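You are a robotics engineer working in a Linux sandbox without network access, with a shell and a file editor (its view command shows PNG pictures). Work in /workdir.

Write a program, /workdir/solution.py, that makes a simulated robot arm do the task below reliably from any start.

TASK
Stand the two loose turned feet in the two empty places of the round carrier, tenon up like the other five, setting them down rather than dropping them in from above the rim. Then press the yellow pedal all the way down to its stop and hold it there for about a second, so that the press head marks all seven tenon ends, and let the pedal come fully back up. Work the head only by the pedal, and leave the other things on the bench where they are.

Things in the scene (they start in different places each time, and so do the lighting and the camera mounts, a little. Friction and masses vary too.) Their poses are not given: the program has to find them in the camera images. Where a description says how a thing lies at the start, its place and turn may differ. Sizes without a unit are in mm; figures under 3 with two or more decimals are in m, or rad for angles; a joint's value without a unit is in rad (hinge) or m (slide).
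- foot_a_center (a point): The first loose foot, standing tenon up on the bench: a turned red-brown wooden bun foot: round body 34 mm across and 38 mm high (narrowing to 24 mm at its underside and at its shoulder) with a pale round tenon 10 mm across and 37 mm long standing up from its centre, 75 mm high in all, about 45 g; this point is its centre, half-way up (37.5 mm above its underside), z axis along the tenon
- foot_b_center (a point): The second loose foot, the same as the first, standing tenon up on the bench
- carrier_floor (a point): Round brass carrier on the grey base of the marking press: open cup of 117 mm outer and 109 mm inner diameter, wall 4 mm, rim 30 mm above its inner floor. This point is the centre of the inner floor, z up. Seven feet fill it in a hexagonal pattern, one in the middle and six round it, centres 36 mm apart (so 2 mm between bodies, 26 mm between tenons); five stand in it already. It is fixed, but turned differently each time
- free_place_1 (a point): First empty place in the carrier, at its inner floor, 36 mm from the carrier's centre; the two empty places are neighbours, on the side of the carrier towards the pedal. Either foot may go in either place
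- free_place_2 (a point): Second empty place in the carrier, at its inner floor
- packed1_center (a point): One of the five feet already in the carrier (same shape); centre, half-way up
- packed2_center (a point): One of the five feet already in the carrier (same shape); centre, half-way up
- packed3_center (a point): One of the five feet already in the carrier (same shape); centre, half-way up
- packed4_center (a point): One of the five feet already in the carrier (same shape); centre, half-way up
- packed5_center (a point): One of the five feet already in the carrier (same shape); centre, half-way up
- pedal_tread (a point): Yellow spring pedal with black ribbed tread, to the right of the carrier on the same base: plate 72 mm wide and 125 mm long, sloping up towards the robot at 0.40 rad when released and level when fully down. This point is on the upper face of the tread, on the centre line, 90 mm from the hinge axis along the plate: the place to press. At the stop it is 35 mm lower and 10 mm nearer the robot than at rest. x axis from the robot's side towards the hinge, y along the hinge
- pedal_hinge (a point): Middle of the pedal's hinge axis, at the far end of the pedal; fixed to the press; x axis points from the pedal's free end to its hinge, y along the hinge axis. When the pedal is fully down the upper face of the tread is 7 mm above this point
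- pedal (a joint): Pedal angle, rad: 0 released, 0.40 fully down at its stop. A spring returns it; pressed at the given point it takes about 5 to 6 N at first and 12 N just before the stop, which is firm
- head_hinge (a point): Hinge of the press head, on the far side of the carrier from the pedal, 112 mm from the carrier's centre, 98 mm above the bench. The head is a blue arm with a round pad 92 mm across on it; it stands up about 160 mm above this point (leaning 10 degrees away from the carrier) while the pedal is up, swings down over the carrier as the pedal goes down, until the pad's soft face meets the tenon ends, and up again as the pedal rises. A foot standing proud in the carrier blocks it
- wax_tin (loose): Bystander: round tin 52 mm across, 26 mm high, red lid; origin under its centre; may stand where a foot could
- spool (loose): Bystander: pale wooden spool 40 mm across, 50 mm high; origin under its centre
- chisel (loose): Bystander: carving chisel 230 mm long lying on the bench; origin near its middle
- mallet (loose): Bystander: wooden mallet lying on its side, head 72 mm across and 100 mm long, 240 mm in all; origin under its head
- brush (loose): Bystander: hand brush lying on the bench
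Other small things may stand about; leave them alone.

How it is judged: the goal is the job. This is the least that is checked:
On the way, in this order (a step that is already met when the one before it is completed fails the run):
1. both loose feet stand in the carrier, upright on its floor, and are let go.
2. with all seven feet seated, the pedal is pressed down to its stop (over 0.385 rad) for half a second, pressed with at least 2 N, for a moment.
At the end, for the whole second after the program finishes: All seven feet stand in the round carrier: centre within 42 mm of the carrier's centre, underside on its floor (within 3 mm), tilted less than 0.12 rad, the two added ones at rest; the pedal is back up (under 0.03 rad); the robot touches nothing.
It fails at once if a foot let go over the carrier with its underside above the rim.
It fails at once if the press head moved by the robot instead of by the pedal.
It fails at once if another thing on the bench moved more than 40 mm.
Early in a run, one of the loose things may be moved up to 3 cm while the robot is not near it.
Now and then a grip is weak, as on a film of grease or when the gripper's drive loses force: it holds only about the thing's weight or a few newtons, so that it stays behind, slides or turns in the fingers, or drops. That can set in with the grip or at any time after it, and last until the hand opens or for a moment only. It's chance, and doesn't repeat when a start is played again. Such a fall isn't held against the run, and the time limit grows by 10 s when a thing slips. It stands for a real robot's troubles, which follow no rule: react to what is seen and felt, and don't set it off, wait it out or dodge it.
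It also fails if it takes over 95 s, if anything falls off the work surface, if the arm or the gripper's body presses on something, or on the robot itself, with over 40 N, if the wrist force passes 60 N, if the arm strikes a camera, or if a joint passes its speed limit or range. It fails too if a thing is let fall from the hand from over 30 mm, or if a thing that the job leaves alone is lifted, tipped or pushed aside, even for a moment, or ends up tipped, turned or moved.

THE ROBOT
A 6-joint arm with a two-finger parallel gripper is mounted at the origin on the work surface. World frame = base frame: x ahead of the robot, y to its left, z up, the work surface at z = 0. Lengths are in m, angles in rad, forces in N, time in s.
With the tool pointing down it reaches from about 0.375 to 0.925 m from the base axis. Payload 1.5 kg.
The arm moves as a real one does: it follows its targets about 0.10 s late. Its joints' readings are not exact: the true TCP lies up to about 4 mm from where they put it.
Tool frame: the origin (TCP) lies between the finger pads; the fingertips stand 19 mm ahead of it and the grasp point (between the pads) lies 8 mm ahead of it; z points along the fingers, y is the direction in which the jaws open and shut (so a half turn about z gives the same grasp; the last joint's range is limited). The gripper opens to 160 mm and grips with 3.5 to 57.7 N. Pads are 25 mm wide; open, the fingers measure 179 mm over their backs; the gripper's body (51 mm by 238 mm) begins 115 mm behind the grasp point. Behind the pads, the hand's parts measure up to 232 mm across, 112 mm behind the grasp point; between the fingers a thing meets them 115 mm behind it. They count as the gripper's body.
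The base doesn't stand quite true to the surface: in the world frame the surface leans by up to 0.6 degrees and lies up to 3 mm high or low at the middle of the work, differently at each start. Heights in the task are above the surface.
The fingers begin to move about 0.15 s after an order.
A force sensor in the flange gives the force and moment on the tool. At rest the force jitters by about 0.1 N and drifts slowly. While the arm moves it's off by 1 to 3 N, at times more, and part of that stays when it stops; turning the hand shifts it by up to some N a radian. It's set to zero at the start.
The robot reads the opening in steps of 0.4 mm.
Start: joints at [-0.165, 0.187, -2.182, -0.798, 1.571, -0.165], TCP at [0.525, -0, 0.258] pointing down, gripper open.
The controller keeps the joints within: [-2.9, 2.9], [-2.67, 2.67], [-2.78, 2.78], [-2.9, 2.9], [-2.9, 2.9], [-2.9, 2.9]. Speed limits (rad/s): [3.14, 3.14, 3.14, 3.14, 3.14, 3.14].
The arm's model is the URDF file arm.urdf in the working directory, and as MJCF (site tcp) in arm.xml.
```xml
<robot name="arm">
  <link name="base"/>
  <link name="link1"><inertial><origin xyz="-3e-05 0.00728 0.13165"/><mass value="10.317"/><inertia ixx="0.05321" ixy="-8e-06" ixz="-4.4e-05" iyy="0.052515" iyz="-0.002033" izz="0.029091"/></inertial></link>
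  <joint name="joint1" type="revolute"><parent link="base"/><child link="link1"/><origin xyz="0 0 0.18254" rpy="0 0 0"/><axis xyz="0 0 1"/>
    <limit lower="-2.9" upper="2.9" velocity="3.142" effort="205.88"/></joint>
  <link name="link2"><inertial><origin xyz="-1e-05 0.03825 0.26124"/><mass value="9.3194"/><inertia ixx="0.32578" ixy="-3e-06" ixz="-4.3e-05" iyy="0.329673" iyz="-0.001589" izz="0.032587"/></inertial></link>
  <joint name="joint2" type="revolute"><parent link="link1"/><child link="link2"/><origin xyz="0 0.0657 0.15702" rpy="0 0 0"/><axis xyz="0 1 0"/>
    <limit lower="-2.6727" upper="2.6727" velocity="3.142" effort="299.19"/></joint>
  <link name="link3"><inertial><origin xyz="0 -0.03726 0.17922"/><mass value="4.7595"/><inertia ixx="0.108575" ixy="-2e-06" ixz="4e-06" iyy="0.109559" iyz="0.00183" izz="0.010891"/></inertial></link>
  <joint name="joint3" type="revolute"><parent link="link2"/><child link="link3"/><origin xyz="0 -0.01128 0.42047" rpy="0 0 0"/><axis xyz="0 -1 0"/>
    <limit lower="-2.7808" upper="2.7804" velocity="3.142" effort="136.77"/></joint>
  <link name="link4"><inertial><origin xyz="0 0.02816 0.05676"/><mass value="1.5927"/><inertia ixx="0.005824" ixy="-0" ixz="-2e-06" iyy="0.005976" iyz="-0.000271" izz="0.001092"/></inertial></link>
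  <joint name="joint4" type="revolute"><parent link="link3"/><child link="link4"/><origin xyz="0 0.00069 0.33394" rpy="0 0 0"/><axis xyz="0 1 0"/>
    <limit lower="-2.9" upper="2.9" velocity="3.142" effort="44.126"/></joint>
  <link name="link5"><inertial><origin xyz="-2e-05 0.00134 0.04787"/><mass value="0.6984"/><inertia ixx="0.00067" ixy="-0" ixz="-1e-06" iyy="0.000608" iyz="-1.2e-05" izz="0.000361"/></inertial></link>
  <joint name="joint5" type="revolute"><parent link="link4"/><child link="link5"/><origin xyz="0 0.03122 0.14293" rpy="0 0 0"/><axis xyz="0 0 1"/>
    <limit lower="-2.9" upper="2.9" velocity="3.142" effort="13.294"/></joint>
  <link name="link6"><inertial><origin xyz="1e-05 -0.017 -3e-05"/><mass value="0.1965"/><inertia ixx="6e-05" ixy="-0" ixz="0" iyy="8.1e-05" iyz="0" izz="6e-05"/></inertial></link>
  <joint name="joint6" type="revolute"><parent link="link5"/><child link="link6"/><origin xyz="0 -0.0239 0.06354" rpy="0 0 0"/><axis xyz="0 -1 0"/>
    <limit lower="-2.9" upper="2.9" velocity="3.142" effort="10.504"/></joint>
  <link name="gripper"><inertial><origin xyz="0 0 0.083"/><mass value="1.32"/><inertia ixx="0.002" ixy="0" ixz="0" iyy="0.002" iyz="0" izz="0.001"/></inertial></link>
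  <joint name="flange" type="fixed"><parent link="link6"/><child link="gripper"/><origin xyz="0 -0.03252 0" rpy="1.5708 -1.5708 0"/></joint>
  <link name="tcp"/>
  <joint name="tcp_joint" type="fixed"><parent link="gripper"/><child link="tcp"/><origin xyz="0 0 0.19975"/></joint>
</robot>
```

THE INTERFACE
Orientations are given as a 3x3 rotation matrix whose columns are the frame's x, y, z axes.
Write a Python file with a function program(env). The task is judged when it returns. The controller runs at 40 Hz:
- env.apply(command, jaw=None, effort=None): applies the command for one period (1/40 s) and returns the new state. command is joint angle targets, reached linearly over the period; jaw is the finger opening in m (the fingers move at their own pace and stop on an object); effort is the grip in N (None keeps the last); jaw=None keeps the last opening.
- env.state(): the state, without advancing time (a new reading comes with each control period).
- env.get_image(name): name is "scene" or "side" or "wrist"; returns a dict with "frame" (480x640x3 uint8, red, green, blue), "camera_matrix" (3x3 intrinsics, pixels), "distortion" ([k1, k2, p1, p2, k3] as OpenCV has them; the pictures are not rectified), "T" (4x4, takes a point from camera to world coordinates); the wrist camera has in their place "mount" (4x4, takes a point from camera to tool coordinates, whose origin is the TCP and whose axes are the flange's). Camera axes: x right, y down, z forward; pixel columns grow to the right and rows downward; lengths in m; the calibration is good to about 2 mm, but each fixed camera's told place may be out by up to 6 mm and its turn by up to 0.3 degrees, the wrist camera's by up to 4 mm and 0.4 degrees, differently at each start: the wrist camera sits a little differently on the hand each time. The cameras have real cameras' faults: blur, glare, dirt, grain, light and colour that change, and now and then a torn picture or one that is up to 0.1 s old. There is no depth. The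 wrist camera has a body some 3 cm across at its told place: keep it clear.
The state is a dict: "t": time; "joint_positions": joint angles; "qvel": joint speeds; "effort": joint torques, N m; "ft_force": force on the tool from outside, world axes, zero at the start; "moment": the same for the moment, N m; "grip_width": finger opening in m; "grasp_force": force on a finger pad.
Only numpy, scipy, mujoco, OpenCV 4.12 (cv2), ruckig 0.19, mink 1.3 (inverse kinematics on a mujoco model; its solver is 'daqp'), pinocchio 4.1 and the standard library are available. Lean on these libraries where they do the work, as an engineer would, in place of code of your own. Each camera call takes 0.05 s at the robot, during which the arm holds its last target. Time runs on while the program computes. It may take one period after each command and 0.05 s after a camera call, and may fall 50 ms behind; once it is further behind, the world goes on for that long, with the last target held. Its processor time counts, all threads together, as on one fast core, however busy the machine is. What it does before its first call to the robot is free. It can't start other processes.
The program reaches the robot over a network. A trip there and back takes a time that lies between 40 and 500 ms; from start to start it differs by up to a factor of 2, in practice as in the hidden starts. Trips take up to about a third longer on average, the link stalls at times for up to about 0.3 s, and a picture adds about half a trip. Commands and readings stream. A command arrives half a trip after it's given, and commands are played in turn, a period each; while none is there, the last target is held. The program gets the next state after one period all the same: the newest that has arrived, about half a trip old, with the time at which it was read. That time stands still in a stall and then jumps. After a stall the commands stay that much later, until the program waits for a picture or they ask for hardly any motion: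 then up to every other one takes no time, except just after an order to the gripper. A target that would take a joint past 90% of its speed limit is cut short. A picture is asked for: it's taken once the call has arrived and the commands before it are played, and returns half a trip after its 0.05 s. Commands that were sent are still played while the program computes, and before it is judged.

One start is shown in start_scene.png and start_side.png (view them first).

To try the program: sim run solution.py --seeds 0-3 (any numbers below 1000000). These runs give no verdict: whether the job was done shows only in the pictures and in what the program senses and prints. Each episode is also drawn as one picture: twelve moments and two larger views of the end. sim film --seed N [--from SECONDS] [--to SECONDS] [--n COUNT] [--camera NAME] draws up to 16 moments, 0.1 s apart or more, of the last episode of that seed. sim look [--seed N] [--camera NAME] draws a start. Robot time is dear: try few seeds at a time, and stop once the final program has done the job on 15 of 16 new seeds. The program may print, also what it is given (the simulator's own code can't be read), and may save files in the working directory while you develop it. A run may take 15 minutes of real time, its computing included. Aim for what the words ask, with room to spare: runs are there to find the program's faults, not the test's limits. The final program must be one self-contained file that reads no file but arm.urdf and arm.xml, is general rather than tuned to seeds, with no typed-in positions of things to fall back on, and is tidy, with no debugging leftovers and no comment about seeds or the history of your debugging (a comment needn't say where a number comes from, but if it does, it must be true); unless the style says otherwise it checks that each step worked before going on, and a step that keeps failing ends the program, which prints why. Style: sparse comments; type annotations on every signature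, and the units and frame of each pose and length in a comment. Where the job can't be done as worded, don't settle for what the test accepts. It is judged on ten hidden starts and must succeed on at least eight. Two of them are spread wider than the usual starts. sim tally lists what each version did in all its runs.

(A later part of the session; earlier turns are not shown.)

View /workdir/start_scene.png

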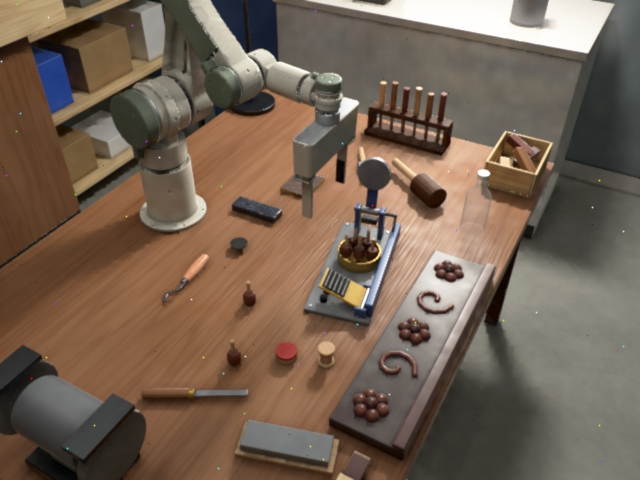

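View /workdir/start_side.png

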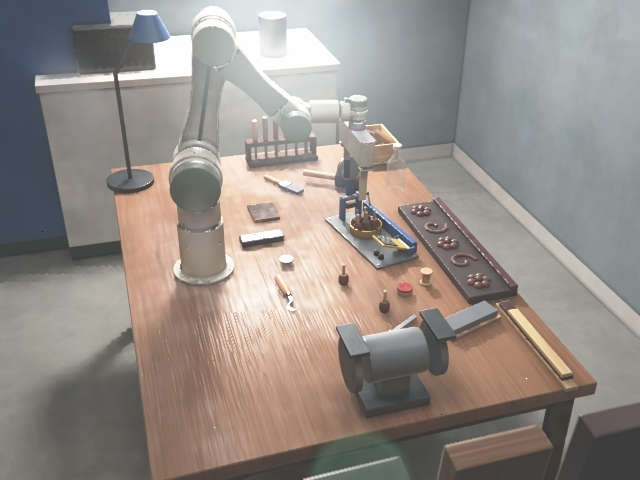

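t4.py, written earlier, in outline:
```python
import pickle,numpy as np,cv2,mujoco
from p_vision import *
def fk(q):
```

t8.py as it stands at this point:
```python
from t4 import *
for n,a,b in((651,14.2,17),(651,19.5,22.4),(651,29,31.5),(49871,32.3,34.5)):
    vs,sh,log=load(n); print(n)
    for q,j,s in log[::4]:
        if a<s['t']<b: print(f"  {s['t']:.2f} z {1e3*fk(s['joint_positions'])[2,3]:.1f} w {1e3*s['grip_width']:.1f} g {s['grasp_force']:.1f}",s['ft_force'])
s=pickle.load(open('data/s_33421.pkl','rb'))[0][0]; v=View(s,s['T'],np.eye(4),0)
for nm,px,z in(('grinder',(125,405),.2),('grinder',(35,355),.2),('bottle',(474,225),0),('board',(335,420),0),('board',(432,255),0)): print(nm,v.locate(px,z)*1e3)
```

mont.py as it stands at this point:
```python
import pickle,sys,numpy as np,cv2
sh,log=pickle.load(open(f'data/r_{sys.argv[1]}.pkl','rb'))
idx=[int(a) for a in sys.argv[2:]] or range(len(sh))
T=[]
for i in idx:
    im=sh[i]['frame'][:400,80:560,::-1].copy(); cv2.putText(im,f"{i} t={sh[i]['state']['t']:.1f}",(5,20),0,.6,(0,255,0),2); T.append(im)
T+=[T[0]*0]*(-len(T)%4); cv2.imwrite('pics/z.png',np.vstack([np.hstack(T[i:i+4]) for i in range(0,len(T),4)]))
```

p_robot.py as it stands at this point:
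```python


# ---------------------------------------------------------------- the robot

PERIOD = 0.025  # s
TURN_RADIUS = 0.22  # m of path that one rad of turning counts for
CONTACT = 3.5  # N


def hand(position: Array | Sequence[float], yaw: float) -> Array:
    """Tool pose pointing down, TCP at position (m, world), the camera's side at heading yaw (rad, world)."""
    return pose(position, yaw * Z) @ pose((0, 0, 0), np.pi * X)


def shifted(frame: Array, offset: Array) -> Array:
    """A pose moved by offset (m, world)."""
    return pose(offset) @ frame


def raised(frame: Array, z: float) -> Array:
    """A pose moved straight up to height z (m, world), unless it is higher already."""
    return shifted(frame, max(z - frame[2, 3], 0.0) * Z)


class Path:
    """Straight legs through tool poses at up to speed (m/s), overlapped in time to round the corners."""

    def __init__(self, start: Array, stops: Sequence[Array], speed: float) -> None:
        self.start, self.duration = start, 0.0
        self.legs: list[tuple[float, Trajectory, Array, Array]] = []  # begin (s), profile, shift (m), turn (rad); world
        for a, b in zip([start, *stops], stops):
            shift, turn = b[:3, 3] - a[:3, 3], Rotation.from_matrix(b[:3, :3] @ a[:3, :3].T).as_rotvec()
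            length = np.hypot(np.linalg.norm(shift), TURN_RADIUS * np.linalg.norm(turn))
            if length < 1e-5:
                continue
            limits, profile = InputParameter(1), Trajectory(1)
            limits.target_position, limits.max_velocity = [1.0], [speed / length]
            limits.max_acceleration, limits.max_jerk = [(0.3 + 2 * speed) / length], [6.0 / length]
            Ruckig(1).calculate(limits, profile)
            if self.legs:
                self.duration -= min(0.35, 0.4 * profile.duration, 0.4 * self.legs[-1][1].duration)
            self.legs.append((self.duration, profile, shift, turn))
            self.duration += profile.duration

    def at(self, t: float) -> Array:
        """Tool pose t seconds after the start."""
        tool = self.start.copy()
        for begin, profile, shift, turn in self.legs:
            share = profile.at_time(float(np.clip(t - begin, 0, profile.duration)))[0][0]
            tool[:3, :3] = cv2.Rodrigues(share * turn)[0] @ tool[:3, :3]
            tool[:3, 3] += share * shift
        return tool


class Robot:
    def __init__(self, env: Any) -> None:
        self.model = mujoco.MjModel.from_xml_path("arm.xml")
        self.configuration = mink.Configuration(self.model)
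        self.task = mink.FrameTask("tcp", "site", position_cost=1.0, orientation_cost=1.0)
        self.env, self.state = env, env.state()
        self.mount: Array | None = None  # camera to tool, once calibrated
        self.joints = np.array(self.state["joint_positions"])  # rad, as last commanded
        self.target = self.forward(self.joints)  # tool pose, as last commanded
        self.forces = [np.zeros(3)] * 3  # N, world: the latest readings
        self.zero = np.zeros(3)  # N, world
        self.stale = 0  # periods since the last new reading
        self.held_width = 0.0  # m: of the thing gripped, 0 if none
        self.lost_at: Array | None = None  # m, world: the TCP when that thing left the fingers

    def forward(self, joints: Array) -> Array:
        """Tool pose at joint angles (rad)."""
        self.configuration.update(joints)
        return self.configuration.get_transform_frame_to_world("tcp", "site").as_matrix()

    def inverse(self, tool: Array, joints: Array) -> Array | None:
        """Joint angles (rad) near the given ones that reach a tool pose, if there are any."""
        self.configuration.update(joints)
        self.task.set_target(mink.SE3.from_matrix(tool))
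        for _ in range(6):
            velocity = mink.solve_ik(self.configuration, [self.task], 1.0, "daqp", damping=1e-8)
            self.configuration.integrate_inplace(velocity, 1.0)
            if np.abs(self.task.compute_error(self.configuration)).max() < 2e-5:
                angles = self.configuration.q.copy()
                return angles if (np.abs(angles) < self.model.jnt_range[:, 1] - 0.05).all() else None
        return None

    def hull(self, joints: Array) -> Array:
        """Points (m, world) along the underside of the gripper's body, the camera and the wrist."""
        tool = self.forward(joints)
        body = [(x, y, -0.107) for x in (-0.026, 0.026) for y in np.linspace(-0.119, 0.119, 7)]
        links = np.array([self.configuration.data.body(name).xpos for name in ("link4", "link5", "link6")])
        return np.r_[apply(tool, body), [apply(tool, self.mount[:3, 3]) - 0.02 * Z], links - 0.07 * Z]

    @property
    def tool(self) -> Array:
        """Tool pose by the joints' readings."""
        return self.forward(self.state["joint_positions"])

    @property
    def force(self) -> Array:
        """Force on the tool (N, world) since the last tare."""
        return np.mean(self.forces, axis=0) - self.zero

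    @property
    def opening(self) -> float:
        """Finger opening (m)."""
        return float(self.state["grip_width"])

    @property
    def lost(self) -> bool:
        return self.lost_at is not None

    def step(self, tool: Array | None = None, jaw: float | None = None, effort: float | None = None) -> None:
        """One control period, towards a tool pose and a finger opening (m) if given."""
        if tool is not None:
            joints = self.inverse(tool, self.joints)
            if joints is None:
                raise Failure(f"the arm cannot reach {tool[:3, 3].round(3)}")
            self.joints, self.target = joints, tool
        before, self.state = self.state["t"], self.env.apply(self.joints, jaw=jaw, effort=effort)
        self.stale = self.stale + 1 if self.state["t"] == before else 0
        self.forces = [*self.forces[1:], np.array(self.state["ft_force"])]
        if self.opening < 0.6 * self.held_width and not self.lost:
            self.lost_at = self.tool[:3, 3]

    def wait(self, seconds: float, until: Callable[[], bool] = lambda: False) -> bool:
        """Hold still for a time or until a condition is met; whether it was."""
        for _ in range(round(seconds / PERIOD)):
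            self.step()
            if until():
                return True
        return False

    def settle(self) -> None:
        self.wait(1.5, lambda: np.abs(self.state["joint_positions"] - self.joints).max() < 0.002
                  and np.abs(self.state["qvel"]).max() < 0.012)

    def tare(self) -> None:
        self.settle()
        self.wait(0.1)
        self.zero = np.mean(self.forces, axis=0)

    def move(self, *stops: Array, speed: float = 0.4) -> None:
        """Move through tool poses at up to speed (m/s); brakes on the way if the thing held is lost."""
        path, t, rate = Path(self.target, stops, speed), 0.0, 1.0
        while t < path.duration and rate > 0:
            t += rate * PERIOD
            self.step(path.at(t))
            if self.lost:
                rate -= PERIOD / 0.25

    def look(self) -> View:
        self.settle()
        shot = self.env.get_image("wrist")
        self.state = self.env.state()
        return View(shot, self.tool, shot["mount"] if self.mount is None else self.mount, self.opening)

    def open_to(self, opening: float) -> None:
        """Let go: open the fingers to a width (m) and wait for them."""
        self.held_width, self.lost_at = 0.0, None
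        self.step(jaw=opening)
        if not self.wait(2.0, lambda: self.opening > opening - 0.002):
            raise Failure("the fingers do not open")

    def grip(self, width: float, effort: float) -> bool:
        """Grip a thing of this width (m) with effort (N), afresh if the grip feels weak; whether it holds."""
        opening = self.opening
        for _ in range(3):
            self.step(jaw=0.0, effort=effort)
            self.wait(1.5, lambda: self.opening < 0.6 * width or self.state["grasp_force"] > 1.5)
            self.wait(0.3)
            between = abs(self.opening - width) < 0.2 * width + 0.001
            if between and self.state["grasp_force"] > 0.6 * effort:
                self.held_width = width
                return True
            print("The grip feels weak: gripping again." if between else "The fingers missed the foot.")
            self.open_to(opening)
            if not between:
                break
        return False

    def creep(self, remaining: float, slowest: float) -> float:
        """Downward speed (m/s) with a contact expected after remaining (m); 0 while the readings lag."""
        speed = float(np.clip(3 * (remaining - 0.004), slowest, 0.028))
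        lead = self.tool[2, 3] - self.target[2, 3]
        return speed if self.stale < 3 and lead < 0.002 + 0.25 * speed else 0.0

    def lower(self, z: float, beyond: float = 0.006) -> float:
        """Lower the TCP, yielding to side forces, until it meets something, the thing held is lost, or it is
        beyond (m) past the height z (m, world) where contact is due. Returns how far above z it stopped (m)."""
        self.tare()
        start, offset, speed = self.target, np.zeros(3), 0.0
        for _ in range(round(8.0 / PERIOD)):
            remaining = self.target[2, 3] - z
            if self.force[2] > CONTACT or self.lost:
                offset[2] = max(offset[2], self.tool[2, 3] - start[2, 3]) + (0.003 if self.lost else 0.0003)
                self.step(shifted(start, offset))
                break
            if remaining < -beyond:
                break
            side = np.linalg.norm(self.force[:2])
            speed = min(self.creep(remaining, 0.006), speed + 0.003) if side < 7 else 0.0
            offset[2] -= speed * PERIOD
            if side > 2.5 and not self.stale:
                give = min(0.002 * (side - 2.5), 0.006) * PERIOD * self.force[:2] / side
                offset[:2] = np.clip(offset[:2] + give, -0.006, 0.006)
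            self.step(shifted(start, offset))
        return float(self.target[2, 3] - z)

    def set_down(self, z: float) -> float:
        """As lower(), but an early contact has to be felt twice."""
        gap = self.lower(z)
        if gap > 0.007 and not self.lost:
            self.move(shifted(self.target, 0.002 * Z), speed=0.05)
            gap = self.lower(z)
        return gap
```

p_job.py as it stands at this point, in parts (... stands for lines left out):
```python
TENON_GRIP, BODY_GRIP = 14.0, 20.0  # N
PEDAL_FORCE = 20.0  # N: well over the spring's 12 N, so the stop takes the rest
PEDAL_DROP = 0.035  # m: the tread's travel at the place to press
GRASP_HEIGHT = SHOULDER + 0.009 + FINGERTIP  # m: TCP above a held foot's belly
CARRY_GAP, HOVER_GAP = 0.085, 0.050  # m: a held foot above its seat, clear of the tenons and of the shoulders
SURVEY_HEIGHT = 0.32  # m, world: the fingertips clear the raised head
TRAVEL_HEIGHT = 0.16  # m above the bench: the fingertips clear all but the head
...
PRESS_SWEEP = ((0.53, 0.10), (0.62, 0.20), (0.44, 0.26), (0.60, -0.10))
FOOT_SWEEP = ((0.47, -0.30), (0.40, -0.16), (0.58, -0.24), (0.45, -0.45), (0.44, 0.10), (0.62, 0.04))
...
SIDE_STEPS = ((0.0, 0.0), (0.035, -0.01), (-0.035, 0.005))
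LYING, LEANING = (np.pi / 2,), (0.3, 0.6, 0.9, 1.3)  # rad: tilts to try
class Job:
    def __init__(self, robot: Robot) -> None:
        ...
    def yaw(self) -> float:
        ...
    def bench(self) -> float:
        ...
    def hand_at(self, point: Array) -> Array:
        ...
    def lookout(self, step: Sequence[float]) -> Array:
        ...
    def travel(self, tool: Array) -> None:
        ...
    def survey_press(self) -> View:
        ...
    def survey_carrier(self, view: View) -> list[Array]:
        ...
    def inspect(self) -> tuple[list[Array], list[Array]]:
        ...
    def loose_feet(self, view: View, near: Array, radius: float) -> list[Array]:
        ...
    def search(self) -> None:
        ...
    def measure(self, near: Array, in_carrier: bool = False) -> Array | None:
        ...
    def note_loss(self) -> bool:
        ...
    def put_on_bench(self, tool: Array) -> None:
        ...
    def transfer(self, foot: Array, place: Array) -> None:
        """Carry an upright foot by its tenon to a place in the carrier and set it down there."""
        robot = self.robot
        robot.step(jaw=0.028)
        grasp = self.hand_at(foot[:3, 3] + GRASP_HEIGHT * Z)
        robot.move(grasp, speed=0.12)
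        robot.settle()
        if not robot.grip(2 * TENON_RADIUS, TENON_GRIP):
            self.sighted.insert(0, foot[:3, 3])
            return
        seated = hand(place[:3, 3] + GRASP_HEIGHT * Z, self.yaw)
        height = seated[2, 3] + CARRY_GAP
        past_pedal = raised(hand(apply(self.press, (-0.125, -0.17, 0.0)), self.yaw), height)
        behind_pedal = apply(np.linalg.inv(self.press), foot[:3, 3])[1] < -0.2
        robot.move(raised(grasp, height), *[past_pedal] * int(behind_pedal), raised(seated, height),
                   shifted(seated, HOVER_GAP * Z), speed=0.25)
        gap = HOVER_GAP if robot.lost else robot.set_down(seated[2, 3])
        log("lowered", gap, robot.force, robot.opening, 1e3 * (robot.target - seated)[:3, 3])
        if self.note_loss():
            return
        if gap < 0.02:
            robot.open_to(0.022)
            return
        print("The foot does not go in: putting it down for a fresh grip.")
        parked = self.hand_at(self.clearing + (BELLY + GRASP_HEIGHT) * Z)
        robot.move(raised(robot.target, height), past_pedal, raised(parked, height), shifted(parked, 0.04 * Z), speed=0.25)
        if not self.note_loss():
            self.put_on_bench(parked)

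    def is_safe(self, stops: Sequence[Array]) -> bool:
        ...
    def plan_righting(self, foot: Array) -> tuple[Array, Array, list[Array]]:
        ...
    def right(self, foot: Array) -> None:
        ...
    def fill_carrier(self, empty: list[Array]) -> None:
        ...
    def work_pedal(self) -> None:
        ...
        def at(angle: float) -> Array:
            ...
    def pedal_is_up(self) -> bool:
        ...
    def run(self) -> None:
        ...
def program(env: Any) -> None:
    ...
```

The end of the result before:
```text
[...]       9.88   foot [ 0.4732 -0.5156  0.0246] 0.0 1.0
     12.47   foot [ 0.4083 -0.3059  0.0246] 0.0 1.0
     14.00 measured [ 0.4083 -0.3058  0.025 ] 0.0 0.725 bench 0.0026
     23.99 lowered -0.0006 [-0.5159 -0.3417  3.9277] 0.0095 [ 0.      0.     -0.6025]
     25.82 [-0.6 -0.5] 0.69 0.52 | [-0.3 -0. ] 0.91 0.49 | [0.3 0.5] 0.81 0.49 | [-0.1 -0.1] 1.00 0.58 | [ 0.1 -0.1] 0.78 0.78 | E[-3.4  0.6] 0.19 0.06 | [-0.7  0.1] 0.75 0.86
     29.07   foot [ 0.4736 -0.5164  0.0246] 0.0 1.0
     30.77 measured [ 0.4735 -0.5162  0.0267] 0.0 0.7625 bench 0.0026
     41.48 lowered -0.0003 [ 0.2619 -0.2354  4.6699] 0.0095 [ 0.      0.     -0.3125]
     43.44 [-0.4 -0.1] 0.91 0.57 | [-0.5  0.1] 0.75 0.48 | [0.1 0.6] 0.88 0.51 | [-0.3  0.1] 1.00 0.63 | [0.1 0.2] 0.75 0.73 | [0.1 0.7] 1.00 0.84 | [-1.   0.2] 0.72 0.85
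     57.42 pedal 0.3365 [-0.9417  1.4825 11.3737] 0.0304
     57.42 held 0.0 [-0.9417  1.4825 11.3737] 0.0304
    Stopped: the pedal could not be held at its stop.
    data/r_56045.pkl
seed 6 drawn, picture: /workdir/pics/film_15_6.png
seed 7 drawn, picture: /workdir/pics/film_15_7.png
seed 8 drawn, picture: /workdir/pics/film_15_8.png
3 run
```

```bash
cd /workdir; cat > t8.py <<'E'
from t4 import *
import sys
vs,sh,log=load(sys.argv[1]); a,b=map(float,sys.argv[2:4])
for q,j,s in log[::int(sys.argv[4])]:
    if a<s['t']<b: print(f"  {s['t']:.2f}",1e3*fk(s['joint_positions'])[:3,3],"lead",1e3*(fk(s['joint_positions'])-fk(q))[:3,3],f"w {1e3*s['grip_width']:.1f} g {s['grasp_force']:.1f}",s['ft_force'])
E
python3 t8.py 56045 14 24.5 10; echo; python3 t8.py 56045 44.5 52 10
```

```text
  14.33 [ 408.4 -305.9  129.9] lead [ 0.2 -0.   0.2] w 80.1 g 0.0 [ 4.7 -0.4 -0.6]
  14.56 [ 408.4 -306.   129.8] lead [ 0.1 -0.1 14.5] w 80.1 g 0.0 [ 4.5 -0.4 -0.7]
  14.75 [ 410.  -307.6  122.6] lead [ 1.7 -1.7 37.2] w 49.8 g 0.0 [ 5.  -0.6  0.4]
  15.08 [ 409.5 -307.6   90.8] lead [ 1.3 -1.8 21.7] w 27.9 g 0.0 [ 4.9 -2.   1.5]
  15.33 [ 407.9 -305.6   68.5] lead [-0.3  0.2 -0.5] w 27.9 g 0.0 [ 3.7 -0.4 -1.1]
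  15.57 [ 408.6 -306.3   69.5] lead [ 0.3 -0.5  0.5] w 27.9 g 0.0 [ 5.  -0.4 -0.4]
  15.82 [ 408.4 -306.2   69.5] lead [ 0.2 -0.4  0.5] w 19.8 g 0.0 [ 4.6 -0.6 -0.3]
  16.07 [ 408.4 -306.2   69.5] lead [ 0.1 -0.3  0.5] w 9.5 g 14.0 [ 4.8 -0.2 -0.3]
  16.33 [ 408.4 -306.2   69.5] lead [ 0.1 -0.3 -1.5] w 9.5 g 14.0 [ 5.1 -0.4 -0.2]
  16.58 [ 407.4 -305.2   71.4] lead [ -0.9   0.6 -35.8] w 9.5 g 14.0 [ 4.4 -1.1 -2.2]
  16.82 [ 406.4 -304.   107.9] lead [ -2.2   0.8 -51.6] w 9.5 g 14.0 [ 4.6 -0.8 -1.6]
  17.07 [ 408.6 -304.6  163.1] lead [ -6.4 -27.2  -8.7] w 9.5 g 14.0 [ 5.1 -1.1  1.2]
  17.33 [ 414.8 -272.9  171.4] lead [-12.3 -46.8  -0.4] w 9.5 g 14.0 [ 5.1 -0.9 -0.3]
  17.58 [ 426.6 -220.6  170.3] lead [-12.8 -46.3  -1.5] w 9.5 g 14.0 [ 4.6 -1.1 -0.3]
  17.83 [ 436.6 -177.1  170.3] lead [-15.1 -54.5  -1.5] w 9.5 g 14.0 [ 7.3  1.6 -1.4]
  18.07 [ 446.  -143.6  171.2] lead [-17.9 -72.8  -0.6] w 9.5 g 14.0 [ 8.2 -0.1 -0.8]
  18.32 [458.2 -91.5 171.3] lead [-18.  -72.5  -0.5] w 9.5 g 14.0 [ 9.  -0.1 -1.1]
  18.57 [470.5 -39.8 171.8] lead [-17.3 -69.1   0. ] w 9.5 g 14.0 [10.   1.2 -0.1]
  18.81 [481.8   8.3 171.7] lead [-25.7 -56.8  -0.1] w 9.5 g 14.0 [11.3  1.3 -0.4]
  19.08 [496.5  51.8 171.3] lead [-48.8 -60.5  -0.5] w 9.5 g 14.0 [ 9.   2.7 -0. ]
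  19.32 [527.5  90.6 171.1] lead [-56.9 -70.4  -0.7] w 9.5 g 14.0 [10.9  2.5 -0.4]
  19.57 [567.7 141.1 170.2] lead [-43.2 -52.8  -1.2] w 9.5 g 14.0 [10.4  3.4 -1.3]
  19.83 [603.2 185.7 169.5] lead [-10.  -11.1  19.6] w 9.5 g 14.0 [10.   4.  -0.1]
  20.08 [613.1 196.5 160.4] lead [-0.1 -0.3 23.6] w 9.5 g 14.0 [10.5  3.9  1. ]
  20.32 [610.8 195.9 134.8] lead [-2.4 -0.9 -2. ] w 9.5 g 14.0 [ 9.8  2.4 -1.7]
  20.58 [613.  196.5 136.5] lead [-0.3 -0.3 -0.3] w 9.5 g 14.0 [10.3  2.8 -0.7]
  20.83 [613.3 196.6 136.9] lead [ 0.1 -0.3  4.2] w 9.5 g 14.0 [10.   3.1 -0.9]
  21.07 [614.2 197.  133.7] lead [1.  0.2 7.9] w 9.5 g 14.0 [ 9.5  3.4 -0.3]
  21.33 [613.4 196.8 125.2] lead [0.2 0.  6.4] w 9.5 g 14.0 [10.5  3.5 -0.3]
  21.57 [613.3 196.8 118.4] lead [0.1 0.  6.7] w 9.5 g 14.0 [10.4  2.8 -0.7]
  21.81 [613.3 196.8 111.9] lead [ 0.1 -0.   7.1] w 9.5 g 14.0 [10.9  3.1 -0.1]
  22.08 [613.3 196.8 104.2] lead [0.1 0.  6.2] w 9.5 g 14.0 [10.4  2.9 -0.6]
  22.32 [613.2 196.8  97.7] lead [-0.1 -0.   3.7] w 9.5 g 14.0 [ 9.8  2.8 -0.6]
  22.58 [613.3 196.8  93.9] lead [0.1 0.  1.7] w 9.5 g 14.0 [10.5  3.3 -0.4]
  22.82 [613.3 196.9  92.4] lead [0.1 0.  1.6] w 9.5 g 14.0 [10.2  2.5 -0.1]
  23.08 [613.3 196.8  90.7] lead [0.  0.  1.4] w 9.5 g 14.0 [9.8 3.  0.4]
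  23.32 [613.2 196.8  89.2] lead [0.  0.  1.4] w 9.5 g 14.0 [ 9.9  2.8 -0.3]
  23.58 [613.2 197.   87.6] lead [-0.   0.1  1.4] w 9.5 g 14.0 [ 9.7  2.6 -0.1]
  23.83 [613.2 196.9  86.1] lead [-0.   0.1  1.4] w 9.5 g 14.0 [10.1  2.7 -0.6]
  24.07 [614.2 197.1  85.9] lead [ 1.   0.3 -0.3] w 9.5 g 14.0 [9.3 2.1 5.7]
  24.32 [613.5 197.   85.9] lead [ 0.3  0.2 -0.3] w 10.9 g 0.0 [10.   3.2  0.6]

  44.75 [606.9  62.9 159.2] lead [ 2.3 -0.2 38.6] w 0.4 g 0.0 [11.   2.6  3.5]
  44.99 [604.5  62.8 118.9] lead [-0.1 -0.3 17.1] w 0.4 g 0.0 [10.3  3.1  0.1]
  45.25 [604.5  62.8 101.3] lead [-0.1 -0.3 -0.5] w 0.4 g 0.0 [10.   2.5  0.4]
  45.49 [605.2  62.8 102.5] lead [ 1.9 -0.2  2.4] w 0.4 g 0.0 [ 9.5  2.6 -0.6]
  45.74 [604.2  63.  101.4] lead [4.9 0.5 7.1] w 0.4 g 0.0 [10.9  3.   0.4]
  46.00 [599.   63.2  93.9] lead [3.1 1.2 5.7] w 0.4 g 0.0 [11.2  2.6  0.2]
  46.24 [597.5  62.9  89.9] lead [4.6 1.3 8. ] w 0.4 g 3.6 [8.8 3.6 8.5]
  46.50 [594.8  62.6  83.7] lead [4.5 1.3 8.3] w 0.4 g 4.1 [8.6 3.9 8.9]
  46.75 [592.7  62.4  77.3] lead [4.2 1.3 8. ] w 0.4 g 4.6 [ 9.6  4.2 10.3]
  46.99 [591.1  62.2  71.5] lead [3.5 1.2 5.8] w 0.4 g 4.7 [9.4 4.3 9.6]
  47.25 [590.4  62.1  68.1] lead [3.2 1.2 4.3] w 0.4 g 5.0 [ 9.2  4.3 10. ]
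  47.48 [590.1  62.   66.4] lead [3.1 1.2 3.7] w 0.4 g 5.2 [ 8.7  4.1 10.9]
  47.73 [590.   62.   65.5] lead [3.1 1.2 3.3] w 0.4 g 5.2 [ 8.2  4.  10.7]
  48.00 [589.9  62.   64.8] lead [3.1 1.2 3. ] w 0.4 g 5.2 [ 8.6  4.1 11.3]
  48.24 [589.8  62.   64.5] lead [3.  1.2 2.9] w 0.4 g 5.2 [ 8.7  4.6 10.4]
  48.50 [589.8  62.   64.3] lead [3.  1.2 2.8] w 0.4 g 5.2 [ 8.7  4.7 11. ]
  48.75 [589.8  62.   64.2] lead [3.  1.2 2.8] w 0.4 g 5.2 [ 8.3  4.4 10.7]
  48.99 [589.8  62.   64.2] lead [3.  1.2 2.8] w 0.4 g 5.2 [ 7.8  4.2 10.7]
  49.25 [589.8  62.   64.1] lead [3.  1.2 2.8] w 0.4 g 5.2 [ 8.2  4.3 10.5]
  49.49 [589.7  62.   64. ] lead [3.  1.2 2.7] w 0.4 g 5.2 [ 8.6  4.2 10.7]
  49.74 [589.7  62.   64. ] lead [3.  1.2 2.8] w 0.4 g 5.3 [ 8.5  4.3 10.7]
  50.00 [589.7  62.   64. ] lead [3.  1.2 2.8] w 0.4 g 5.3 [ 8.1  4.2 10.8]
  50.25 [589.7  62.   63.9] lead [3.  1.2 2.8] w 0.4 g 5.3 [ 8.3  4.2 10.8]
  50.49 [589.7  62.   63.8] lead [3.  1.2 2.8] w 0.4 g 5.3 [ 8.   4.3 11.1]
  50.75 [589.7  62.   63.7] lead [3.  1.2 2.8] w 0.4 g 5.3 [ 8.   4.6 10.8]
  50.99 [589.7  62.   63.7] lead [3.  1.2 2.8] w 0.4 g 5.3 [ 8.1  4.3 10.7]
  51.24 [589.7  62.   63.7] lead [3.  1.2 2.8] w 0.4 g 5.3 [ 8.3  3.9 10.7]
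  51.49 [589.7  62.   63.6] lead [3.  1.2 2.8] w 0.4 g 5.3 [ 8.1  4.3 10.8]
  51.75 [589.7  62.   63.5] lead [3.1 1.2 2.8] w 0.4 g 5.3 [ 8.6  4.4 10.7]
```

```bash
cd /workdir; python3 - <<'E'
s=open('p_robot.py').read()
s=s.replace("slowest, 0.028))","slowest, 0.032))")
s=s.replace('''        lead = self.tool[2, 3] - self.target[2, 3]
        return speed if self.stale < 3 and lead < 0.002 + 0.25 * speed else 0.0''','''        lead = self.tool[2, 3] - self.target[2, 3] - max(self.force[2], 0.0) / STIFFNESS
        return speed if self.stale < 3 and lead < 0.003 + 0.25 * speed else 0.0''')
s=s.replace("CONTACT = 3.5  # N\n","CONTACT = 3.5  # N\nSTIFFNESS = 2000.0  # N/m: the arm sags less than this allows under a load at the TCP\n")
s=s.replace("self.creep(remaining, 0.006)","self.creep(remaining, 0.008)")
open('p_robot.py','w').write(s)
s=open('p_job.py').read()
s=s.replace("shifted(seated, HOVER_GAP * Z), speed=0.25)","shifted(seated, HOVER_GAP * Z), speed=0.3)")
open('p_job.py','w').write(s)
E
cat > p_hook.py <<'E'

_H={'n':0,'k':None}
def HOOK(r,jaw,effort):
    if not r.log: return jaw,effort
    st=r.log[-1][2]; rb=_JOB[0].robot
    if _H['k'] is None and r.shots:
        _H['k']=np.random.default_rng(int(r.shots[0]['frame'].sum())).uniform(LO,HI)
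    if _H['n']==0 and rb.held_width==0.01 and 'g' not in _H: _H['g']=r.t
    if _H['n']==0 and 'g' in _H and r.t>_H['g']+_H['k'] and rb.held_width: _H['n']=1; print('FORCED DROP',r.t,rb.tool[:3,3]); return 0.016,effort
    if 0<_H['n']<10:
        _H['n']+=1
        if _H['n']==7: return 0.0,effort
    return jaw,effort
E
(cat p_vision.py p_robot.py p_job.py p_dev.py; echo "LO,HI=0.7,3.2"; cat p_hook.py) > drop.py; sim run drop.py --seeds 8-11 | grep -v '|'
```

```text
seed 8: ran (50.43 s, 1.74 s of it while the program computed)
  peaks (forces smoothed over 0.04 s; joint_speed as a share of its limit): {'wrist_N': 25.12, 'joint_speed': 0.58}
  printed:
      6.92 press [0.5957 0.2282 0.0487] 0.1165 0.6822 mount [1.0853 0.7745 0.2462]
      9.81   foot [ 0.4081 -0.3054  0.0247] 0.0 0.8625
      9.81   foot [ 0.4731 -0.5155  0.0247] 0.0 0.9875
     12.38   foot [ 0.4083 -0.306   0.0247] 0.0 1.0
     13.95 measured [ 0.4083 -0.3059  0.0252] 0.0 0.75 bench 0.0027
    FORCED DROP 19.3417 [0.5912 0.1704 0.1697]
     20.20 lowered 0.053 [ 0.037  -0.0772  0.0866] 0.0004 [ 0.  0. 53.]
    The foot slipped out of the fingers.
     20.20 lost [0.6122 0.1962 0.135 ]
     25.28   foot [ 0.4738 -0.5166  0.0247] 0.0 1.0
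     27.08 measured [ 0.4737 -0.5163  0.0273] 0.0 0.7 bench 0.0027
     36.58 lowered 0.0004 [-0.9525  0.2091  5.6601] 0.0095 [0.     0.     0.3505]
     44.83 pedal 0.4082 [-4.2537  1.9973 17.4008] 0.0354
     45.84 held 1.0 [-9.3295  1.772  24.5408] 0.0355
     48.37 up 1.0 0.6034 [ 0.2803 -0.2917  0.2091]
    Done: seven feet seated and marked, pedal up.
    data/r_56045.pkl
seed 9: stopped at 95.01 s: out of time (95.01 s, 2.91 s of it while the program computed)
  peaks (forces smoothed over 0.04 s; joint_speed as a share of its limit): {'wrist_N': 15.63, 'joint_speed': 0.6}
  printed:
      6.53 press [0.5147 0.2314 0.0493] 0.1135 0.7738 mount [-0.3226 -2.1605 -0.0737]
      9.35   foot [ 0.3511 -0.3189  0.0253] 0.0 0.8861
      9.35   foot [ 0.4659 -0.4323  0.0253] 0.0 0.9625
     11.58   foot [ 0.3504 -0.3191  0.0253] 0.0 0.679
     11.58   foot [ 0.4655 -0.4329  0.0253] 0.0 1.0
     13.09 measured [ 0.4655 -0.4328  0.0287] 0.0 0.7625 bench 0.0033
    FORCED DROP 15.7833 [ 0.4656 -0.4329  0.156 ]
     16.53 lowered 0.05 [-1.1369  3.8872 -0.842 ] 0.0004 [ -99.5432 -483.0985   85.    ]
    The foot slipped out of the fingers.
     16.53 lost [ 0.4546 -0.3483  0.172 ]
     18.11   foot [ 0.4117 -0.3077 -0.0079] 1.5373 0.8415
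     18.11   foot [ 0.351  -0.3193  0.0253] 0.0 0.7
     19.65   foot [ 0.4151 -0.311  -0.0049] 1.5284 0.7439
     19.65   foot [ 0.3502 -0.3194  0.0253] 0.0 0.8765
     21.22 measured [ 0.4144 -0.3096  0.0194] 1.5673 0.7195 bench 0.0033
     21.22 plan True False -1.0
     26.21 righting gap -0.0001
    The grip feels weak: gripping again.
     34.52 bench gap -0.0012
     37.02   foot [ 0.4792 -0.2868  0.0174] 1.5596 0.7952
     38.40 measured [ 0.4789 -0.2877  0.0167] 1.4653 0.6506 bench 0.0033
     38.40 plan True True 4.1416
     42.96 righting gap -0.0001
    The grip feels weak: gripping again.
    The grip feels weak: gripping again.
    The grip feels weak: gripping again.
     47.48   foot [ 0.4789 -0.2872  0.0177] 1.5489 0.7711
     48.83 measured [ 0.4786 -0.2878  0.0173] 1.4491 0.6951 bench 0.0033
     48.83 plan True True 4.1416
     53.39 righting gap -0.0001
     60.02 bench gap 0.0001
     62.67   foot [ 0.4858 -0.2849  0.0253] 0.0 0.9659
     63.96 measured [ 0.4858 -0.2851  0.0274] 0.0 0.8125 bench 0.0033
     73.02 lowered -0.0006 [-0.0509 -1.3591  4.8422] 0.0095 [ 0.      0.     -0.5691]
     77.47   foot [ 0.3507 -0.3198  0.0253] 0.0 0.9886
     78.74 measured [ 0.3506 -0.3195  0.027 ] 0.0 0.9 bench 0.0033
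     87.81 lowered -0.0016 [ 0.5777 -0.8748  5.0849] 0.0095 [ 0.      0.     -1.5892]
    data/r_61224.pkl
seed 10: ran (78.83 s, 4.42 s of it while the program computed)
  peaks (forces smoothed over 0.04 s; joint_speed as a share of its limit): {'wrist_N': 3.86, 'joint_speed': 0.58}
  printed:
      6.93 press [0.5736 0.1171 0.0475] -0.134 0.6794 mount [1.798  0.7414 0.4078]
      9.45   foot [ 0.5279 -0.4684  0.0235] 0.0 0.9375
      9.45   foot [ 0.5932 -0.3256  0.0235] 0.0 0.9773
     11.71   foot [ 0.5922 -0.3264  0.0235] 0.0 1.0
     13.18 measured [ 0.5922 -0.3265  0.0234] 0.0 0.725 bench 0.0015
    FORCED DROP 17.9833 [0.5589 0.0614 0.1719]
     18.54 lowered 0.05 [ 1.3112 -4.1309 -1.2173] 0.0014 [ 0. -0. 50.]
    The foot slipped out of the fingers.
     18.54 lost [0.5972 0.0902 0.1479]
     24.72 measured [0.6081 0.131  0.0497] 0.0 0.5875 bench 0.0015
     31.03 measured [0.608  0.1306 0.0486] 0.0 0.6 bench 0.0015
     37.03 measured [0.6082 0.1305 0.0471] 0.0 0.55 bench 0.0015
     43.25 measured [0.608  0.1308 0.047 ] 0.0 0.5375 bench 0.0015
     49.53 measured [0.608  0.1307 0.0472] 0.0 0.575 bench 0.0015
     55.48 measured [0.6081 0.1309 0.0493] 0.0 0.525 bench 0.0015
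     61.42 measured [0.608  0.1308 0.0497] 0.0 0.5875 bench 0.0015
     67.38 measured [0.6081 0.1307 0.0483] 0.0 0.5875 bench 0.0015
     73.53 measured [0.608  0.1309 0.0479] 0.0 0.55 bench 0.0015
    Stopped: the feet are still not seated after ten tries.
    data/r_45500.pkl
seed 11: ran (75.66 s, 3.3 s of it while the program computed)
  peaks (forces smoothed over 0.04 s; joint_speed as a share of its limit): {'wrist_N': 23.45, 'joint_speed': 0.73}
  printed:
      6.75 press [0.5223 0.2651 0.0423] -0.1877 0.6542 mount [ 2.1019 -1.6966  0.4761]
      9.64   foot [ 0.6417 -0.2825  0.0183] 0.0 0.9259
      9.64   foot [ 0.4244 -0.3988  0.0183] 0.0 1.0
     11.85   foot [ 0.6393 -0.2829  0.0183] 0.0 0.9545
     13.53 measured [ 0.6394 -0.2826  0.0207] 0.0 0.7375 bench -0.0037
    FORCED DROP 16.475 [ 0.6296 -0.268   0.1682]
     17.23 lowered 0.05 [1.2949 0.6297 0.1796] 0.0004 [ -13.0598 -316.6497   85.    ]
    The foot slipped out of the fingers.
     17.23 lost [ 0.5554 -0.1573  0.1671]
     18.77   foot [ 0.6156 -0.208   0.0021] 1.4714 0.8293
     20.31   foot [ 0.6134 -0.2062  0.0105] 1.5056 0.8049
     21.87 measured [ 0.6131 -0.2062  0.0159] 1.534 0.6829 bench -0.0037
     21.87 plan True True 4.1416
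     26.74 righting gap -0.0001
     32.51 bench gap 0.0048
     36.14   foot [ 0.625  -0.1455  0.0183] 0.0 0.9886
     37.67 measured [ 0.625  -0.1454  0.0208] 0.0 0.8375 bench -0.0037
     46.86 lowered -0.006 [0.4529 0.5082 2.4457] 0.0095 [-0.     0.    -6.032]
     51.53   foot [ 0.4238 -0.3991  0.0183] 0.0 0.9659
     53.10 measured [ 0.4239 -0.3989  0.0205] 0.0 0.775 bench -0.0037
     62.56 lowered -0.0006 [-0.788   0.6616  5.178 ] 0.0095 [ 0.     -0.     -0.6408]
     70.28 pedal 0.3729 [-1.3229 -2.5105 17.2374] 0.0345
     71.28 held 1.0 [-4.3382 -2.7391 23.3563] 0.0347
     73.73 up 1.0 0.569 [ 0.2596 -0.0603  0.442 ]
    Done: seven feet seated and marked, pedal up.
    data/r_13702.pkl
seed 8 drawn, picture: /workdir/pics/film_19_8.png
seed 9 drawn, picture: /workdir/pics/film_19_9.png
seed 10 drawn, picture: /workdir/pics/film_19_10.png
seed 11 drawn, picture: /workdir/pics/film_19_11.png
4 run
```

```bash
cd /workdir; python3 t8.py 61224 42.6 46 3; python3 mont.py 45500 6 7 8 9 10 11 12 13
```

View /workdir/pics/z.png

```bash
cd /workdir; sim film --seed 9 --from 48 --to 62 --n 12 --camera scene
```

```text
  42.68 [ 479.3 -295.1   28.5] lead [ 0.  -0.   1.5] w 48.0 g 0.0 [-2.9  2.9  1.3]
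  42.76 [ 479.3 -295.1   27.9] lead [ 0.  -0.   1.5] w 48.0 g 0.0 [-2.8  2.6  1.9]
  42.84 [ 479.3 -295.1   27.2] lead [ 0.  -0.   1.4] w 48.0 g 0.0 [-3.   2.9  1.8]
  42.91 [ 479.3 -295.1   26.7] lead [ 0.  -0.   1.5] w 48.0 g 0.0 [-3.   2.9  2. ]
  42.99 [ 479.3 -295.1   26. ] lead [ 0.  -0.   1.2] w 48.0 g 0.0 [-2.4  2.6  2. ]
  43.06 [ 479.3 -295.1   25.5] lead [0.  0.  0.7] w 48.0 g 0.6 [-2.8  3.   2.5]
  43.13 [ 479.4 -295.1   25.3] lead [ 0.1 -0.   0.5] w 48.0 g 2.8 [-4.1  3.2  6.8]
  43.21 [ 479.4 -295.1   25.3] lead [ 0.1 -0.   0.5] w 48.0 g 3.2 [-4.2  3.1  7.9]
  43.29 [ 479.4 -295.1   25.3] lead [ 0.1 -0.   0.5] w 48.0 g 3.3 [-4.3  3.7  8.1]
  43.35 [ 479.3 -295.1   25.2] lead [ 0.1 -0.   0.5] w 47.3 g 3.6 [-4.8  3.5  8.8]
  43.43 [ 479.4 -295.3   25.3] lead [ 0.1 -0.2  0.5] w 35.7 g 3.2 [-4.7  2.7  7.8]
  43.51 [ 479.7 -295.3   25.3] lead [ 0.4 -0.2  0.5] w 33.2 g 23.6 [-4.   2.6  6.7]
  43.58 [ 479.7 -295.3   25.3] lead [ 0.4 -0.2  0.5] w 33.2 g 23.6 [-3.6  3.2  6.3]
  43.66 [ 479.7 -295.3   25.3] lead [ 0.5 -0.2  0.5] w 33.2 g 23.7 [-4.1  3.   7.3]
  43.74 [ 480.8 -295.4   25.5] lead [ 1.6 -0.3  0.7] w 38.8 g 1.4 [-0.5  2.6  4.2]
  43.80 [ 481.  -295.2   25.5] lead [ 1.7 -0.2  0.7] w 45.2 g 1.4 [-0.7  2.9  4.2]
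  43.88 [ 481.1 -295.2   25.5] lead [ 1.8 -0.2  0.7] w 47.7 g 1.7 [-0.3  3.5  5. ]
  43.96 [ 481.1 -295.2   25.4] lead [ 1.8 -0.2  0.7] w 48.0 g 1.8 [0.6 3.2 4.8]
  44.03 [ 481.  -295.3   25.4] lead [ 1.7 -0.2  0.6] w 48.0 g 2.0 [0.6 3.3 5. ]
  44.11 [ 480.5 -295.3   25.3] lead [ 1.2 -0.2  0.5] w 46.6 g 3.6 [-1.1  3.4  7.8]
  44.18 [ 479.1 -295.6   25.1] lead [-0.2 -0.5  0.3] w 35.7 g 6.6 [-5.4  3.1 14. ]
  44.27 [ 479.4 -295.6   25.1] lead [ 0.1 -0.6  0.3] w 33.2 g 29.4 [-4.   2.4 12. ]
  44.33 [ 479.4 -295.6   25.1] lead [ 0.1 -0.6  0.3] w 33.2 g 29.8 [-3.8  2.5 12.7]
  44.41 [ 479.4 -295.6   25.1] lead [ 0.1 -0.6  0.3] w 33.2 g 29.7 [-3.7  2.3 12.7]
  44.48 [ 480.6 -295.6   25.3] lead [ 1.4 -0.5  0.5] w 37.4 g 2.8 [1.1 2.6 7.2]
  44.56 [ 480.8 -295.3   25.3] lead [ 1.5 -0.2  0.6] w 45.5 g 2.5 [0.9 2.9 6.6]
  44.63 [ 481.  -295.3   25.4] lead [ 1.7 -0.3  0.6] w 47.3 g 2.6 [2.1 2.9 6.3]
  44.71 [ 480.9 -295.3   25.3] lead [ 1.7 -0.2  0.6] w 48.0 g 2.7 [1.9 3.1 6.6]
  44.78 [ 480.9 -295.3   25.3] lead [ 1.6 -0.3  0.6] w 48.0 g 2.6 [2.3 3.5 6.7]
  44.86 [ 480.5 -295.3   25.2] lead [ 1.2 -0.3  0.4] w 46.6 g 4.6 [ 0.2  3.5 10.4]
  44.93 [ 479.  -295.6   25. ] lead [-0.3 -0.6  0.2] w 35.7 g 7.5 [-4.6  3.8 16.8]
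  45.01 [ 479.3 -295.7   25.1] lead [ 0.1 -0.6  0.3] w 33.2 g 31.2 [-3.2  2.8 14.4]
  45.08 [ 479.3 -295.7   25.1] lead [ 0.1 -0.7  0.3] w 33.2 g 31.2 [-2.9  2.9 14.7]
  45.16 [ 479.4 -295.7   25.1] lead [ 0.1 -0.6  0.3] w 33.2 g 31.1 [-3.1  2.7 14.9]
  45.23 [ 480.5 -295.7   25.2] lead [ 1.2 -0.6  0.5] w 37.4 g 3.7 [1.3 2.6 9.3]
  45.31 [ 480.7 -295.4   25.3] lead [ 1.5 -0.3  0.5] w 45.5 g 3.0 [1.9 3.  8.1]
  45.38 [ 481.  -295.5   25.3] lead [ 1.7 -0.4  0.5] w 47.3 g 3.1 [2.2 2.8 7.9]
  45.46 [ 480.9 -295.4   25.3] lead [ 1.6 -0.4 -0.5] w 48.0 g 3.2 [2.7 2.5 8.6]
  45.53 [ 480.9 -295.4   25.3] lead [ 1.6 -0.4 -4.8] w 48.0 g 3.0 [2.5 2.5 7.9]
  45.61 [ 480.9 -295.4   25.3] lead [  1.6  -0.4 -14.8] w 49.4 g 3.0 [2.7 3.  7.4]
  45.69 [ 476.8 -295.    25.7] lead [ -2.4   0.1 -30.4] w 62.1 g 0.1 [-4.2  1.1  0.9]
  45.76 [ 474.8 -292.5   30.5] lead [ -4.4   2.6 -46.2] w 74.1 g 0.0 [-3.4  2.7 -1.1]
  45.83 [ 475.6 -291.8   43.7] lead [ -3.7   3.3 -55.5] w 78.7 g 0.0 [-2.6  4.5 -0.4]
  45.91 [ 475.7 -292.8   62.4] lead [ -3.6   2.3 -58.7] w 79.8 g 0.0 [-4.1  2.6 -0.1]
  45.98 [ 476.5 -293.    84.7] lead [ -2.8   2.1 -55.2] w 79.8 g 0.0 [-2.3  1.6 -0. ]
```

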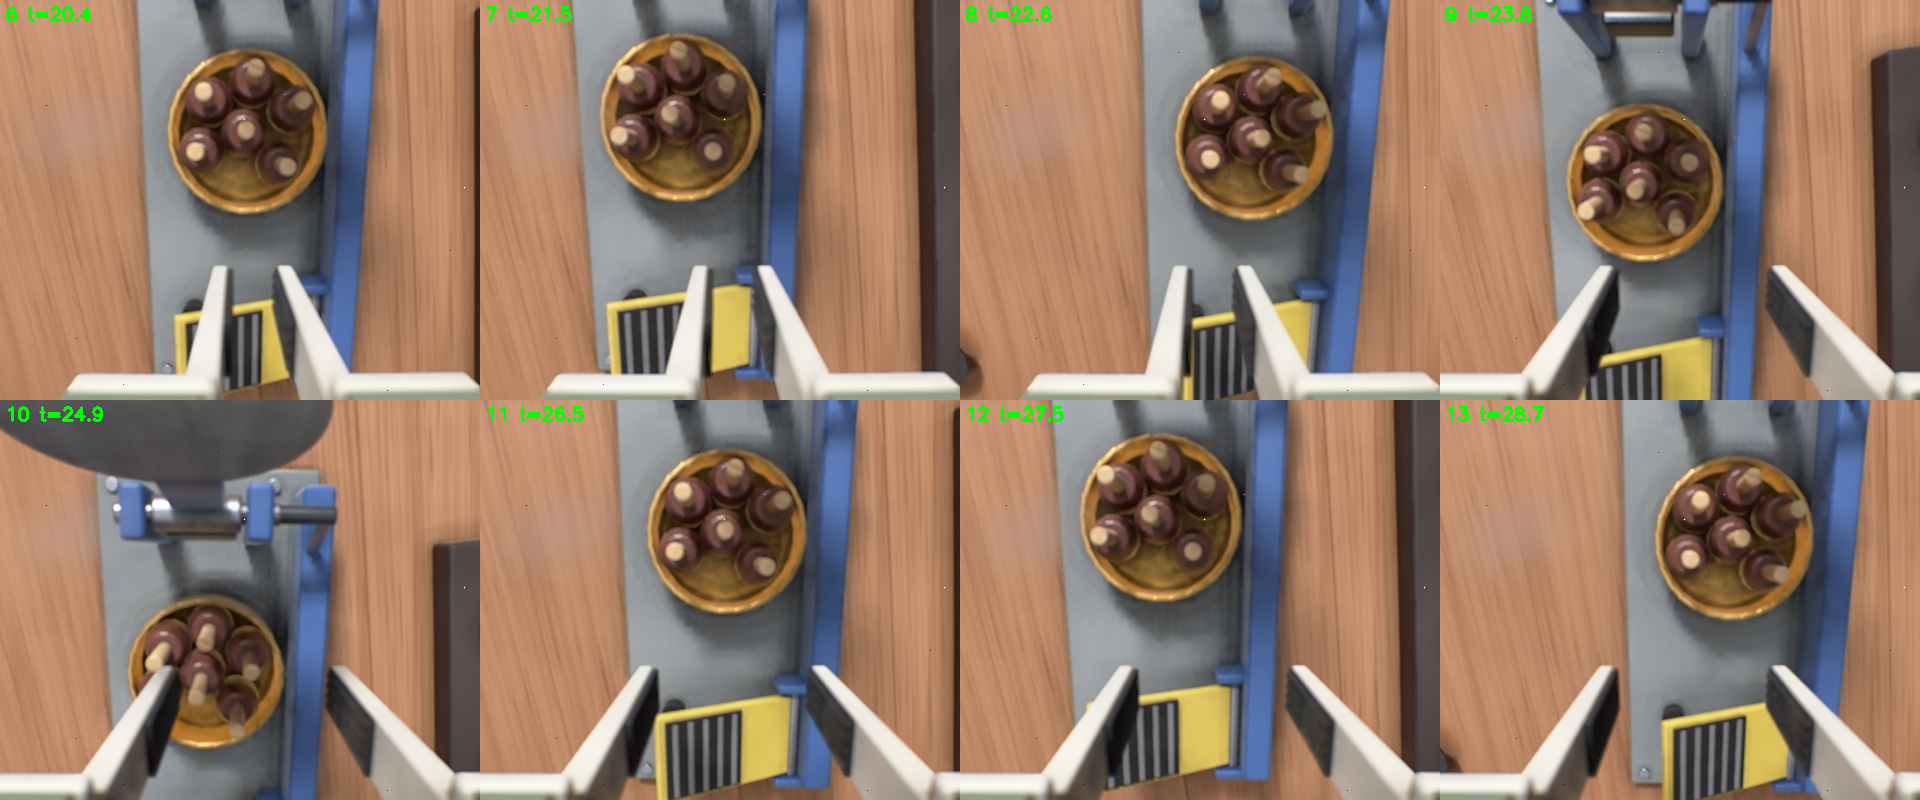

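```text
picture: /workdir/pics/part_2_9.png
```

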